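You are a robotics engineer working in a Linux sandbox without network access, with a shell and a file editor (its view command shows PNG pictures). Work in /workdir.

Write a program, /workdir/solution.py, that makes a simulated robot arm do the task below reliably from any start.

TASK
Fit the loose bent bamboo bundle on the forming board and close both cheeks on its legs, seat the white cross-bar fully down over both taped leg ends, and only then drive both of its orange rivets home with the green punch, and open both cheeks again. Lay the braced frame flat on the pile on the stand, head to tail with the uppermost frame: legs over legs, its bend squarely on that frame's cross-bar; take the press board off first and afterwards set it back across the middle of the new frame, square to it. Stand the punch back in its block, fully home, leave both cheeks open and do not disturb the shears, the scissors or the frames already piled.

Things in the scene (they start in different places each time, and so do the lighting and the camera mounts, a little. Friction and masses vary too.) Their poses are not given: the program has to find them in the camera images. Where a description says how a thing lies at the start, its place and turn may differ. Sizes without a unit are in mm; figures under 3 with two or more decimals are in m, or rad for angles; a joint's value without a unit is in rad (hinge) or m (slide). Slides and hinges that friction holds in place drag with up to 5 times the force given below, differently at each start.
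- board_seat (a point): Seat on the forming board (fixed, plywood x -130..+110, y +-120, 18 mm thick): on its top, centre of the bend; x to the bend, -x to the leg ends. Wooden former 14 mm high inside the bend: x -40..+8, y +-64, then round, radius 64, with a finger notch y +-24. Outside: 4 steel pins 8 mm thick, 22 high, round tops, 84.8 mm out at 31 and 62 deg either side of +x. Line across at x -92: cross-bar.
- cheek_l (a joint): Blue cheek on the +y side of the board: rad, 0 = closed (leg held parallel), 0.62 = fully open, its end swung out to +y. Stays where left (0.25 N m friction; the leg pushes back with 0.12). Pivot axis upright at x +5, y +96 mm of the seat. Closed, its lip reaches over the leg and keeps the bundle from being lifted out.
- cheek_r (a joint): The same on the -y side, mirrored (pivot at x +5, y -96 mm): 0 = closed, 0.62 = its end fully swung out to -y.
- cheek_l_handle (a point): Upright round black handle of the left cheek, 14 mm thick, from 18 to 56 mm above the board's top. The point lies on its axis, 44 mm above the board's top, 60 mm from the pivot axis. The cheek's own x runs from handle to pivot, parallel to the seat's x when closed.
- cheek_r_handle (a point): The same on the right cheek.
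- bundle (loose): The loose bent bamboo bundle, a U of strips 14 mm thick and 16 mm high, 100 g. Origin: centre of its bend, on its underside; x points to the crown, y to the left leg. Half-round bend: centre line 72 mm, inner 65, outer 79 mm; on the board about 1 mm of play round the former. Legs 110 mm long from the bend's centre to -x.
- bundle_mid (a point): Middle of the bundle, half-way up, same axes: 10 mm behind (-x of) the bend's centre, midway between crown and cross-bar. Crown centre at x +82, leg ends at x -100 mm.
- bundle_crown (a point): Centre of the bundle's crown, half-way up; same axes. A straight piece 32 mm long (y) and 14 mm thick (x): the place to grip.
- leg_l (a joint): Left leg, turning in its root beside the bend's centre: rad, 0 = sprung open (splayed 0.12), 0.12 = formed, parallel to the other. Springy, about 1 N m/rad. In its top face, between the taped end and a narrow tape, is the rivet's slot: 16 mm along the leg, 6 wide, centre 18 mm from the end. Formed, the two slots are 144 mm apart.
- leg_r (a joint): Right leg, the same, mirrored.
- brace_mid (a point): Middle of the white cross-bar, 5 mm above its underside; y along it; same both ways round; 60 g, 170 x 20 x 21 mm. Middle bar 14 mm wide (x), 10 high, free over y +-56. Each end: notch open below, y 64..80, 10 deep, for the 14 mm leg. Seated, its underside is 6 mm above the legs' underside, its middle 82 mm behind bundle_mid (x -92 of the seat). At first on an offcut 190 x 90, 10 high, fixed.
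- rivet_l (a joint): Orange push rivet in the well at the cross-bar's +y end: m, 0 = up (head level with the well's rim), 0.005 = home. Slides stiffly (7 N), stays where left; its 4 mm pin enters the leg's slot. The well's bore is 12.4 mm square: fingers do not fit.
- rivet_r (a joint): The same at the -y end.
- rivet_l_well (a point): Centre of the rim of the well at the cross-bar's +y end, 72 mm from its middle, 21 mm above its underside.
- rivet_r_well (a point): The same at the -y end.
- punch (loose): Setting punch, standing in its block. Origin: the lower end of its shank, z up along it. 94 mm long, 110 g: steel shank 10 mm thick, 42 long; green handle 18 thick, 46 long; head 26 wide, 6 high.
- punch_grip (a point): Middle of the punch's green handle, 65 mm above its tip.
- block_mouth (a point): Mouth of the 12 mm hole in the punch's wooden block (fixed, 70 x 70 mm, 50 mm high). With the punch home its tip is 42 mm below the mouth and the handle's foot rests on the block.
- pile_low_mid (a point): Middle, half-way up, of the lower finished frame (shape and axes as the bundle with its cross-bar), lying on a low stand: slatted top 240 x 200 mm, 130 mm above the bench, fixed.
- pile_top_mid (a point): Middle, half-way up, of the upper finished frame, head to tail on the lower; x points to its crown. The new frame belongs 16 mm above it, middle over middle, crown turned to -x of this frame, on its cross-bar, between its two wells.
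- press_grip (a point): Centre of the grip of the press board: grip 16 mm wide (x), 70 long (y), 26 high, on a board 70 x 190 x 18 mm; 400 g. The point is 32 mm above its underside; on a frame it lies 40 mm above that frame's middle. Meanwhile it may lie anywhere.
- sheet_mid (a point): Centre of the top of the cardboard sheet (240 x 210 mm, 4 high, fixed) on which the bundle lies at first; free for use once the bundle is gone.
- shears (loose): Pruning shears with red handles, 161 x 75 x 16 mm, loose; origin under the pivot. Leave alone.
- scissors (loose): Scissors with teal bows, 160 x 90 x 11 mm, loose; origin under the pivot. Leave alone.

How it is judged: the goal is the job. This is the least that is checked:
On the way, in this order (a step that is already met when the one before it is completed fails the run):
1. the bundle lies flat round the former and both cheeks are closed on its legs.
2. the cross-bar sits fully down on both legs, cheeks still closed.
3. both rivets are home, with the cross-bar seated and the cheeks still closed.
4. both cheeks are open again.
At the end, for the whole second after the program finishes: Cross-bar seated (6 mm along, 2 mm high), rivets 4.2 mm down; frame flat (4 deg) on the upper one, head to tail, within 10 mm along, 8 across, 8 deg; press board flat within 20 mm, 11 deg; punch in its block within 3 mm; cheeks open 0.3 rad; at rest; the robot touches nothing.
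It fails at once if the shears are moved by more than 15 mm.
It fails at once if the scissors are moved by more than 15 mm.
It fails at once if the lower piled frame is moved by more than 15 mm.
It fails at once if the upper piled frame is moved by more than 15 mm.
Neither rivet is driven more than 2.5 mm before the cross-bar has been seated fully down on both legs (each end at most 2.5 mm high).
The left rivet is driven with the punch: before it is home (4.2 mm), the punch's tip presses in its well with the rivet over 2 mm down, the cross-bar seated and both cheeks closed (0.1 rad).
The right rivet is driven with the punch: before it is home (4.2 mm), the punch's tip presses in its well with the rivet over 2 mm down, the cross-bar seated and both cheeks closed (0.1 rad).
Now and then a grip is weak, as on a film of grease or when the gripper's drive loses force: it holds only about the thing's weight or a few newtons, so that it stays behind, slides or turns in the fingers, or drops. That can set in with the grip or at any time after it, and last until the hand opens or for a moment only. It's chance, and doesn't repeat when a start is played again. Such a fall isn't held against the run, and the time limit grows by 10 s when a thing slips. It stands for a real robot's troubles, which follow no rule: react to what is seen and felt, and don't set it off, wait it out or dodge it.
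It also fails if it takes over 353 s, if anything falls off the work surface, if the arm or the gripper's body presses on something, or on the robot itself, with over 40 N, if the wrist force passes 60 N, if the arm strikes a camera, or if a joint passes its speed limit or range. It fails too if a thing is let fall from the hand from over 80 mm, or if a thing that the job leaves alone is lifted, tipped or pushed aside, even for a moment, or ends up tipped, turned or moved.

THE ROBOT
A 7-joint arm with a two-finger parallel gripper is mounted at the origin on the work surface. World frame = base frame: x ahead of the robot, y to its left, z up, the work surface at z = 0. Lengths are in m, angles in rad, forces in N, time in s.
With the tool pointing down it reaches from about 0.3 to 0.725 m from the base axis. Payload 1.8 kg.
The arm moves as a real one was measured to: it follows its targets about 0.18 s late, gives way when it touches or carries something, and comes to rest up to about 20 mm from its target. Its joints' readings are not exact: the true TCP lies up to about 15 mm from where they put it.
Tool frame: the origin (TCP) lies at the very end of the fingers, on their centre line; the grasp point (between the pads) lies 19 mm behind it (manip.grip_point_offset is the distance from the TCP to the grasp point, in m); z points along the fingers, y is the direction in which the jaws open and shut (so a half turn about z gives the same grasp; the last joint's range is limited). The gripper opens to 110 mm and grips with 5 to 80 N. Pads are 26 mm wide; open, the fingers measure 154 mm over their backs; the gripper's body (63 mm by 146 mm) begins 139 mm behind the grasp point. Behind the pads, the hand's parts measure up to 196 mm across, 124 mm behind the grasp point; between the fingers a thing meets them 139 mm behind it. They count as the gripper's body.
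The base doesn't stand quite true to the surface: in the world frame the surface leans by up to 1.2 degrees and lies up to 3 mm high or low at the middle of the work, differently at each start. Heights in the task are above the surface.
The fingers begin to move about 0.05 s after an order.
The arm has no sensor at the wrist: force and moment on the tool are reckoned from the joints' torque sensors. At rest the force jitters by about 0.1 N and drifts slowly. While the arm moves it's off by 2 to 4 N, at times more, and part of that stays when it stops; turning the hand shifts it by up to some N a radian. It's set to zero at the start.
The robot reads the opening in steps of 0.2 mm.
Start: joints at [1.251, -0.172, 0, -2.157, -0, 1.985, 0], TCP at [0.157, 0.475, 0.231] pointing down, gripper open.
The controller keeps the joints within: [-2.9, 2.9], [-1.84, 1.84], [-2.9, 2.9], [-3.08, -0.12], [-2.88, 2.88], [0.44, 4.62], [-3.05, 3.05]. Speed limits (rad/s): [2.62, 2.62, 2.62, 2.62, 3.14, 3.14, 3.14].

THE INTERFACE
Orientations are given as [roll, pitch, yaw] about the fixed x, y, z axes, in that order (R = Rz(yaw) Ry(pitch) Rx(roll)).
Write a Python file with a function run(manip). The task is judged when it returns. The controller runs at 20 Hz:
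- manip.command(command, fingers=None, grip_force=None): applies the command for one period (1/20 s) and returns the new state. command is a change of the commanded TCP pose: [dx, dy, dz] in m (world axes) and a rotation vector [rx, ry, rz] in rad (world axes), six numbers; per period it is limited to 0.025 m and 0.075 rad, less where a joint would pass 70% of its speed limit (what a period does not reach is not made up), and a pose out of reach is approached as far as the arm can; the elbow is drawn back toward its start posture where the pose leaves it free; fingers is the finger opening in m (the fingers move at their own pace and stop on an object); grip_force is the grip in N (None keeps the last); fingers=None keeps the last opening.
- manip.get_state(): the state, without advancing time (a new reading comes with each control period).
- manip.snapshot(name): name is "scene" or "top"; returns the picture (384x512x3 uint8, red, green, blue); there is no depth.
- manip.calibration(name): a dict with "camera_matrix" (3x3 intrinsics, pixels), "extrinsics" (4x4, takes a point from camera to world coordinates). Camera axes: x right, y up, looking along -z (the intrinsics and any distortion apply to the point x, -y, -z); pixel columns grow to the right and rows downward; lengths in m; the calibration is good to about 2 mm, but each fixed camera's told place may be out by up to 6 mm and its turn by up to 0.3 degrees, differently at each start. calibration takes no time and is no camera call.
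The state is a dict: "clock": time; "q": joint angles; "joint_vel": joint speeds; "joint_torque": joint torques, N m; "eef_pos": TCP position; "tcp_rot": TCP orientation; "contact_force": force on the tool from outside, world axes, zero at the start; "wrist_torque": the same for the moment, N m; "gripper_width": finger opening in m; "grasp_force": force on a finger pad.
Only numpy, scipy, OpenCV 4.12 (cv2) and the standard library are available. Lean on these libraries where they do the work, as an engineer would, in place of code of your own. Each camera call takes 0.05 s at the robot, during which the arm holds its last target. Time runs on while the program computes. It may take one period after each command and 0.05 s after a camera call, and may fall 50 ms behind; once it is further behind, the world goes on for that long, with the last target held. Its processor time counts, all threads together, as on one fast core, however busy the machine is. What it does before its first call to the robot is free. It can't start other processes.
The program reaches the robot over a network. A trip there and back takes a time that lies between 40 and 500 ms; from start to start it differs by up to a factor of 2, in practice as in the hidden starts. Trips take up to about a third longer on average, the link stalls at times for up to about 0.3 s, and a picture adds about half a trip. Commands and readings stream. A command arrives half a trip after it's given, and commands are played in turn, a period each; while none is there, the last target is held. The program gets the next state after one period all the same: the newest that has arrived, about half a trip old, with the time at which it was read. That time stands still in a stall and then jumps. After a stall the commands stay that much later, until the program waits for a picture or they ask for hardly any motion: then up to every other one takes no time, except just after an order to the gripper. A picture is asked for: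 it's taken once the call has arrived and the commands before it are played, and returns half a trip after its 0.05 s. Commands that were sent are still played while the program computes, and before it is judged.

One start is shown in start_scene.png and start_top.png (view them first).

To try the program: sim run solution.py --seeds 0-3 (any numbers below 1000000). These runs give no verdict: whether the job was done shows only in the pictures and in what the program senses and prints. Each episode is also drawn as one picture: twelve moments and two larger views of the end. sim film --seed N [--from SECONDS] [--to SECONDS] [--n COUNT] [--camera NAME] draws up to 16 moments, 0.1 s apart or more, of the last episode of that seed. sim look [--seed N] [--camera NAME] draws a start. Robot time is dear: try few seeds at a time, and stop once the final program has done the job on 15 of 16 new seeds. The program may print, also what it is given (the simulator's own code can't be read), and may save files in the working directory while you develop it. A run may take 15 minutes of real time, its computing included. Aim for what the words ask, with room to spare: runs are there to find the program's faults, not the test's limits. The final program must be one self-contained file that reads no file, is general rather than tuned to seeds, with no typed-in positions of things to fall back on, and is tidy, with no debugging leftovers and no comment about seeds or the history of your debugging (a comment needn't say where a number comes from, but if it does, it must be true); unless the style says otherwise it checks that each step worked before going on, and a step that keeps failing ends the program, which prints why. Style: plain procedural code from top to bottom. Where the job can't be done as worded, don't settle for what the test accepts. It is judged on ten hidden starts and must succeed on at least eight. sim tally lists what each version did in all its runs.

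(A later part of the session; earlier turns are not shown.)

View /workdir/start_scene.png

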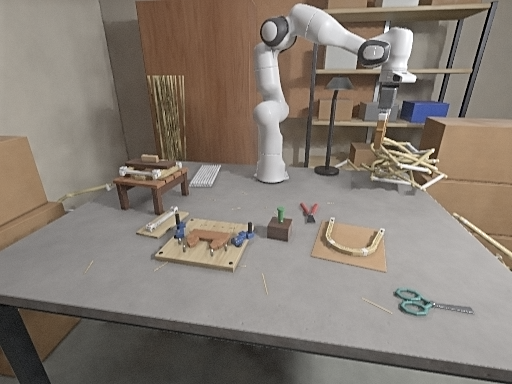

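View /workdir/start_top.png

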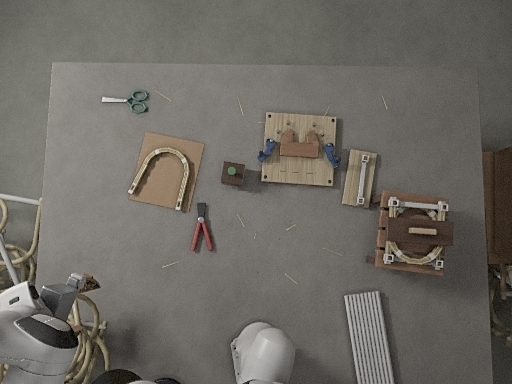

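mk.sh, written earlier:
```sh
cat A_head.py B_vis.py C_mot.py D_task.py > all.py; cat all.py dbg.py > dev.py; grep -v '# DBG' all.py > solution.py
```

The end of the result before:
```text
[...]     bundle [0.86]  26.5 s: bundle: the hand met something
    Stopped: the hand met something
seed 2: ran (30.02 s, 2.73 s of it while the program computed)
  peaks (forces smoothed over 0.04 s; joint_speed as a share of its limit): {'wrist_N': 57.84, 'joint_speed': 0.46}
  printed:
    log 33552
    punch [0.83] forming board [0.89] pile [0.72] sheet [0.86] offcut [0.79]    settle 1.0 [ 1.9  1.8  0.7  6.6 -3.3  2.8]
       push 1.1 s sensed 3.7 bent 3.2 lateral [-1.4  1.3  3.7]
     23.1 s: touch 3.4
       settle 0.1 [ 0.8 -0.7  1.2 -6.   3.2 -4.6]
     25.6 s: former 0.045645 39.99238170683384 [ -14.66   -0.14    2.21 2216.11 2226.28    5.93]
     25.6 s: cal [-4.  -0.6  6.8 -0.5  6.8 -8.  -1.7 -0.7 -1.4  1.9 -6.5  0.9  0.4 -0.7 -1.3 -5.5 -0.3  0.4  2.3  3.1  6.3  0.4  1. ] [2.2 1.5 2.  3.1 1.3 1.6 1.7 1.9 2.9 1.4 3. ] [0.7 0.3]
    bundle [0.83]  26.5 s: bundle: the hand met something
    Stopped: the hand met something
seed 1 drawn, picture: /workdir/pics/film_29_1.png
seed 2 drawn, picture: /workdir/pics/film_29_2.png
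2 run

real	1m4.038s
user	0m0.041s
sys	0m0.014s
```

```bash
cd /workdir && cat A_head.py C_mot.py
```

```bash
cd /workdir && cat B_vis.py
```

```bash
cd /workdir && cat D_task.py; cat mk.sh dbg.py lg.py
```

```text
"""Form, brace and rivet a bamboo frame, and lay it on the pile.

Things are found by drawing simple solid models and matching them to the two
camera pictures. The same matching, applied to the fingers, calibrates the
joint readings and the cameras against each other. The arm is placed by an
outer loop, with a small dither that keeps its joints from sticking.
Model outlines are in mm, everything else is in m, rad, N and s.
"""
from types import SimpleNamespace

import cv2
import numpy as np
from scipy.optimize import least_squares
from scipy.spatial.transform import Rotation

MM = 1e-3
S = SimpleNamespace()  # all that the program knows during a run


class Failed(Exception):
    """A step that keeps failing; it ends the program."""


class Mishap(Exception):
    """A try that went wrong; the step is tried again."""


# ---------------------------------------------------------------- geometry

def shifted(T, d):
    """T moved by d[:3] and turned about its own origin by d[3:], in world axes."""
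    out = T.copy()
    out[:3, 3] += d[:3]
    if len(d) > 3:
        out[:3, :3] = cv2.Rodrigues(np.array(d[3:], float))[0] @ T[:3, :3]
    return out


def difference(A, B):
    """The shift that takes B to A."""
    return np.r_[A[:3, 3] - B[:3, 3], Rotation.from_matrix(A[:3, :3] @ B[:3, :3].T).as_rotvec()]


def pose(x=0.0, y=0.0, z=0.0, yaw=0.0, tilt=(0.0, 0.0)):
    return shifted(shifted(np.eye(4), [x, y, z, 0, 0, yaw]), [0, 0, 0, *tilt, 0])


def apply(T, points):
    return np.asarray(points) @ T[:3, :3].T + T[:3, 3]


def heading(T):
    return np.arctan2(T[1, 0], T[0, 0])


def wrap(angle, period=2 * np.pi):
    return (angle + period / 2) % period - period / 2


inverse = np.linalg.inv
norm = np.linalg.norm
DOWN = np.diag([1.0, -1.0, -1.0, 1.0])  # half a turn about x

# Modified Denavit-Hartenberg table: a, d, sine of the link's twist.
LINKS = [(0, .333, 0), (0, 0, -1), (0, .316, 1), (.0825, 0, 1), (-.0825, .384, -1), (0, 0, 1), (.088, 0, 1)]
TOOL_LENGTH = .3483


def arm_frames(q):
    """The frames of the seven joints and of the TCP."""
    T, frames = np.eye(4), []
    for (a, d, s), angle in zip(LINKS, q):
        co, si, c = np.cos(angle), np.sin(angle), 1 - abs(s)
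        T = T @ np.array([[co, -si, 0, a], [si * c, co * c, -s, -s * d], [si * s, co * s, c, c * d], [0, 0, 0, 1]])
        frames.append(T)
    return np.array(frames + [shifted(T, T[:3, 2] * TOOL_LENGTH)])


def jacobian(frames, point):
    axes = frames[:7, :3, 2]
    return np.vstack([np.cross(axes, point - frames[:7, :3, 3]).T, axes.T])


# ------------------------------------------------------------------ models
# A model is a list of prisms, in the order in which they hide each other.

COLOURS = dict(bench=(125, 125, 125), ply=(172, 157, 135), former=(138, 108, 92), dark=(50, 42, 38),
               blue=(72, 86, 125), white=(195, 194, 196), rivet=(112, 90, 82), bamboo=(176, 165, 138),
               sheet=(155, 127, 104), green=(90, 135, 98), block=(76, 62, 56), steel=(130, 130, 132),
               press=(80, 64, 58), grip=(175, 150, 128), finger=(150, 112, 66))
PALETTE = np.float32([np.multiply(c, shade) for c in COLOURS.values() for shade in (1, .75)])
MIRROR = np.array([1, -1])
SIDEWAYS = np.array([[0, 0, 1, 0], [1, 0, 0, 0], [0, 1, 0, 0], [0, 0, 0, 1.0]])


def rect(x0, x1, y0, y1):
    return np.array([[x0, y0], [x1, y0], [x1, y1], [x0, y1]], float)


def arc(radius, start, stop, count):
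    a = np.radians(np.linspace(start, stop, count))
    return radius * np.c_[np.cos(a), np.sin(a)]


def disc(radius, x=0, y=0):
    return arc(1.02 * radius, 0, 330, 12) + [x, y]


def prism(outline, z0, z1, material, T=np.eye(4)):
    if cv2.contourArea(np.float32(outline), True) < 0:
        outline = outline[::-1]
    corners = np.vstack([np.c_[outline, np.full(len(outline), z)] for z in (z0, z1)]) * MM
    return apply(T, corners), 2 * list(COLOURS).index(material)


def placed(T, model):
    return [(apply(T, corners), label) for corners, label in model]


def corners_of(model):
    return np.vstack([corners for corners, _ in model])


def cheek_frame(side, angle):
    return pose(.005, side * .096, 0, -side * angle)


def cheek_model(side, angle):
    T, flip = cheek_frame(side, angle), [1, side]
    arm = np.array([[6, -16], [6, 12], [-17, 12], [-17, -1], [-50, -1], [-50, 3], [-72, 3], [-72, -16]])
    return [prism(arm * flip, 1, 18, "blue", T), prism(rect(-50, -29, -23, -1) * flip, 18, 22, "blue", T),
            prism(disc(7, -60), 18, 56, "dark", T)]


def bundle_model(left, right):
    """The bundle with its legs splayed by the given angles."""
    strips = [prism(np.vstack([arc(80.5, -90, 90, 8), arc(66, 90, -90, 8)]), 0, 16, "bamboo")]
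    marks = []
    for side, splay in ((1, left), (-1, right)):
        T = pose(0, side * .072, 0, -side * splay)
        strips.insert(0, prism(rect(-110, 0, -7, 7), 0, 16, "bamboo", T))
        marks += [prism(rect(-110, -75, -7, 7), 16, 16, "white", T), prism(rect(-100, -84, -3, 3), 16, 16, "dark", T),
                  prism(rect(64, 79, -7, 7), 16, 16, "white", pose(yaw=side * .75))]
    return strips + marks


def finger_model(width, eye):
    """Both fingers and their holders in the tool's frame, for a viewer at eye."""
    wedge = np.array([[.3, -120], [.5, 0], [1.2, 0], [16, -28], [26.8, -56], [36, -85], [38, -120]])
    model, near = [], np.copysign(1, eye[1])
    for side in (-near, near):
        outlines = [(shape + [width / 2 / MM, 0]) * [side, 1] for shape in (wedge, rect(12, 42, -142, -116))]
        model += [prism(outlines[0], -12.7, 12.7, "finger", SIDEWAYS), prism(outlines[1], -14.5, 14.5, "steel", SIDEWAYS)]
    return model


HORN = np.vstack([[[-40, 64]], arc(64, 90, 32, 6), [[40, 23], [8, 24]]])
BOARD = ([prism(rect(-130, 110, -120, 120), -18, 0, "ply")]
         + [prism(disc(5, x, y), 0, 2, "dark") for x in (-115, 95) for y in (-107.5, 107.5)]
         + [prism(np.vstack([HORN, (HORN * MIRROR)[::-1]]), 0, 14, "former")])
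OPEN_BOARD = BOARD + cheek_model(1, .52) + cheek_model(-1, .52)
BUNDLE = bundle_model(.12, .12)
BAR = [prism(rect(-7, 7, -58, 58), 0, 10, "white")] + [
    part for s in (1, -1) for part in (prism(rect(-10, 10, 58 * s, 85 * s), 0, 13, "white"),
                                       prism(rect(-10, 10, 62 * s, 82 * s), 13, 21, "white"),
                                       prism(rect(-6.2, 6.2, 65.8 * s, 78.2 * s), 21, 21, "rivet"))]
BAR_SEAT = pose(-.092, 0, .006)  # the seated cross-bar, from the bundle
FRAME = bundle_model(0, 0) + placed(BAR_SEAT, BAR)
NEXT_FRAME = pose(-.020, 0, .016, np.pi)  # a frame head to tail on another
PUNCH = [prism(disc(5), 0, 42, "steel"), prism(disc(9), 42, 88, "green"), prism(disc(13), 88, 94, "green")]
PUNCH_HOME = pose(z=-.042)  # from the block's mouth
BLOCK = [prism(rect(-35, 35, -35, 35), -50, 0, "block")]
FULL_BLOCK = BLOCK + placed(PUNCH_HOME, PUNCH[1:])
PRESS = [prism(rect(-35, 35, -95, 95), 0, 18, "press"), prism(rect(-8, 8, -35, 35), 18, 45, "grip")]
PRESS_SEAT = pose(-.010, 0, .016)  # from the frame under it
PILE = placed(inverse(NEXT_FRAME), FRAME) + FRAME
SHEET = [prism(rect(-120, 120, -105, 105), -4, 0, "sheet")]
OFFCUT = [prism(rect(-45, 45, -95, 95), -10, 0, "ply")]


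# ------------------------------------------------------------------ motion

PERIOD = .05
LAG = 8  # periods from a command until its effect is read
JOINT_STIFFNESS = np.diag([40, 30, 50, 25, 35, 25, 10])
FLANGE_STIFFNESS = np.diag([430] * 3 + [15] * 3)
DITHER_TORQUE = np.array([-1.1, 2.1, -1.15, 1.3, .85, -1.15, -.45])  # about each joint's friction
UP = np.array([0, 0, 1.0])


def start_arm():
    S.state = S.manip.get_state()
    S.frames = true_frames(S.state, S.unknowns)
    S.target, S.sent = S.frames[7], arm_frames(S.state["q"])[7]
    S.bias, S.axis, S.beat, S.opening, S.squeeze = np.zeros(6), None, 0, .11, 20
    S.good_bias, S.held, S.calm = S.bias, None, S.state["contact_force"]
    S.past = [SimpleNamespace(target=S.target, bias=S.bias, tcp=S.target, force=S.state["contact_force"])] * 16


def tcp():
    """The true pose of the TCP, averaged over one cycle of the dither."""
    last = S.past[-1].tcp
    return shifted(last, np.mean([difference(p.tcp, last) for p in S.past[-4:]], axis=0))


def force(count=4):
    return np.mean([p.force for p in S.past[-count:]], axis=0)


def tick(dither=1.0, servo=1.0):
    """One period: steer toward S.target. Along S.axis, if there is one, the tool may be blocked."""
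    J, flange = (jacobian(S.frames, S.frames[7, :3, 3] - back * S.frames[7, :3, 2]) for back in (0, TOOL_LENGTH - .107))
    K = JOINT_STIFFNESS + flange.T @ FLANGE_STIFFNESS @ flange
    S.give = J @ np.linalg.solve(K, J[:3].T)
    S.beat += 1
    shake = np.linalg.lstsq(K @ np.linalg.pinv(J) / DITHER_TORQUE[:, None], np.ones(7), rcond=None)[0]
    extra = shake * dither * (1 if S.beat % 4 < 2 else -1)

    due = S.past[-LAG - 1]
    error = difference(due.target, tcp())
    pace = difference(S.target, S.past[0].target) / (len(S.past) * PERIOD)
    change = error - (S.bias - due.bias)
    if S.axis is not None:
        # A blocked tool would bend the soft arm sideways; lead the command so that it only pushes.
        along = np.r_[S.axis, 0, 0, 0]
        blocked = max(0, error @ along - .0005 - .15 * abs(pace @ along))
        extra += blocked * (S.give @ S.axis / (S.axis @ S.give[:3] @ S.axis) - along)
        change -= (change @ along) * along
        pace -= (pace @ along) * along
    if norm(pace[:3]) < .02 and norm(pace[3:]) < .03:
        S.bias = S.bias + .085 * servo * change
        extra += .2 * servo * error * (S.axis is None)

    # Stay within the controller's limits, so that the commanded pose remains known.
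    read = arm_frames(S.state["q"])[7]
    step = difference(shifted(S.target, S.bias + difference(read, S.frames[7]) + extra), S.sent)
    ahead = arm_frames(S.state["q"] + np.linalg.pinv(J) @ difference(S.sent, read))
    turn = np.linalg.pinv(jacobian(ahead, ahead[7, :3, 3])) @ step
    step /= max(1, norm(step[:3]) / .024, norm(step[3:]) / .074, abs(turn).max() / .075)
    S.state = S.manip.command(step, fingers=S.opening, grip_force=S.squeeze)
    S.sent = shifted(S.sent, step)
    S.frames = true_frames(S.state, S.unknowns)
    S.past = S.past[1:] + [SimpleNamespace(target=S.target, bias=S.bias, tcp=S.frames[7], force=S.state["contact_force"])]
    if S.held and S.state["gripper_width"] < S.held - .004:
        S.held = None
        raise Mishap("it slipped out of the fingers")
    if S.axis is None and servo:
        S.calm = S.calm + .01 * (force() - S.calm)
        if norm(force() - S.calm) > 16:
            raise Mishap("the hand met something")


def rest(periods):
    for _ in range(periods):
        tick(dither=0, servo=0)


def settle(tolerance=.0004):
    """Wait until the tool is at its target."""
    good = 0
    for _ in range(90):
        tick()
        error = difference(S.target, tcp())
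        good = good + 1 if max(norm(error[:2]), abs(error[2]) / 2, norm(error[3:]) * .06) < tolerance else 0
        if good >= (5 if tolerance < .001 else 2):
            S.good_bias = S.bias
            break
    print('   settle %.1f'%(_*.05),np.round(error*1e3,1))  # DBG


def polar(T):
    """A tool pose as radius, azimuth, height, spin of the hand from the arm's plane, and two tilts."""
    tilt = Rotation.align_vectors([T[:3, 2]], [-UP])[0]
    azimuth = np.arctan2(T[1, 3], T[0, 3])
    spin = wrap(heading(tilt.inv().as_matrix() @ T[:3, :3]) - azimuth)
    return np.r_[np.hypot(*T[:2, 3]), azimuth, T[2, 3], spin, tilt.as_rotvec()[:2]]


def from_polar(p):
    return pose(p[0] * np.cos(p[1]), p[0] * np.sin(p[1]), p[2], p[1] + p[3], p[4:]) @ DOWN


def move(*waypoints, speed=.4):
    """Glide through tool poses, rounding the corners; the dither sets in toward the end."""
    points = np.array([polar(T) for T in (S.target, *waypoints)])
    legs = np.diff(points, axis=0)
    lengths = np.maximum(norm(legs[:, :3] * [1.4, .55, 1], axis=1) / speed, norm(np.c_[legs[:, 1] + legs[:, 3], legs[:, 4:]], axis=1) / 1.2)
    times = np.maximum(1.5 * lengths, .25 + 2.5 * np.sqrt(norm(legs[:, :3], axis=1)) * .7)
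    starts = np.r_[0, np.cumsum(times[:-1] - .35 * np.minimum(times[:-1], times[1:]))]
    total = starts[-1] + times[-1]
    for t in np.arange(1, total / PERIOD + 1) * PERIOD:
        u = np.clip((t - starts) / times, 0, 1)
        S.target = from_polar(points[0] + (u * u * (3 - 2 * u)) @ legs)
        tick(dither=float(total - t < .5 or speed < .1))


def raised(T, height):
    return shifted(T, S.bench[:3, 2] * height)


def travel(goal, radius=.07, hang=0.0):
    """Go up, across and down to goal, clear of everything, with a load of that radius that hangs that far below the TCP."""
    a, b = polar(S.target), polar(goal)
    path = np.array([from_polar(a + (b - a) * u)[:2, 3] for u in np.linspace(0, 1, 12)])
    level = .085
    for T, size, top in ((S.block, .03, .125), (S.pile, .16, .245)):
        if norm(path - T[:2, 3], axis=1).min() < size + radius:
            level = max(level, top)
    level += hang + .01
    over = [shifted(T, UP * (level - T[2, 3])) for T in (S.target, goal)]
    move(*[T for T, end in zip(over, (S.target, goal)) if end[2, 3] < level - .002], goal)


def push(direction, reach, newtons, speed=.02, dither=1.0):
    """Advance until the tool is stopped with that force, or has gone reach. Returns the pose it got to."""
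    start, zero = tcp()[:3, 3], force(12)
    S.axis = direction
    for _ in range(400):
        give, now = direction @ S.give[:3] @ direction, tcp()[:3, 3]
        sensed = (zero - force()) @ direction
        bent = (S.past[-LAG].target[:3, 3] - now) @ direction / give
        felt = min(sensed, 1.5 * bent + 1)
        if felt > newtons or sensed > 48 or bent > 1.6 * newtons + 3 or (now - start) @ direction > reach:
            break
        S.target = shifted(S.target, direction * PERIOD * min(speed, 1.1 * give * (newtons + 4 - felt)))
        tick(dither, servo=float(bent < 2.5))
    print('   push %.1f s sensed %.1f bent %.1f lateral %s'%(_*.05,sensed,bent,np.round(force()-zero,1)))  # DBG
    return tcp()


def ease_off(back=0.0):
    """End a push: take the force off and draw back a little."""
    start = S.target
    excess = (start[:3, 3] - tcp()[:3, 3]) @ S.axis + back
    periods = 4 + int(abs(excess) / .003)
    for i in range(periods + LAG):
        S.target = shifted(start, -S.axis * excess * min(1, (i + 1) / periods))
        tick(dither=0, servo=0)
    S.axis = None


def jaws(opening, squeeze=None):
    """Move the fingers and wait until they have stopped. Returns the opening."""
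    S.opening, S.squeeze = opening, squeeze or S.squeeze
    rest(8)
    for _ in range(20):
        before = S.state["gripper_width"]
        rest(3)
        if abs(S.state["gripper_width"] - before) < .0003:
            break
    return S.state["gripper_width"]


def back_away():
    """Stop whatever the arm is doing, take any force off and rise a little."""
    S.axis, S.held = None, None
    start, goal = S.target, raised(tcp(), .025)
    for u in np.linspace(0, 1, 16):
        S.target = shifted(start, u * difference(goal, start))
        S.bias = S.bias + (S.good_bias - S.bias) * .2
        rest(1)
    rest(LAG)
    S.calm = force()
```

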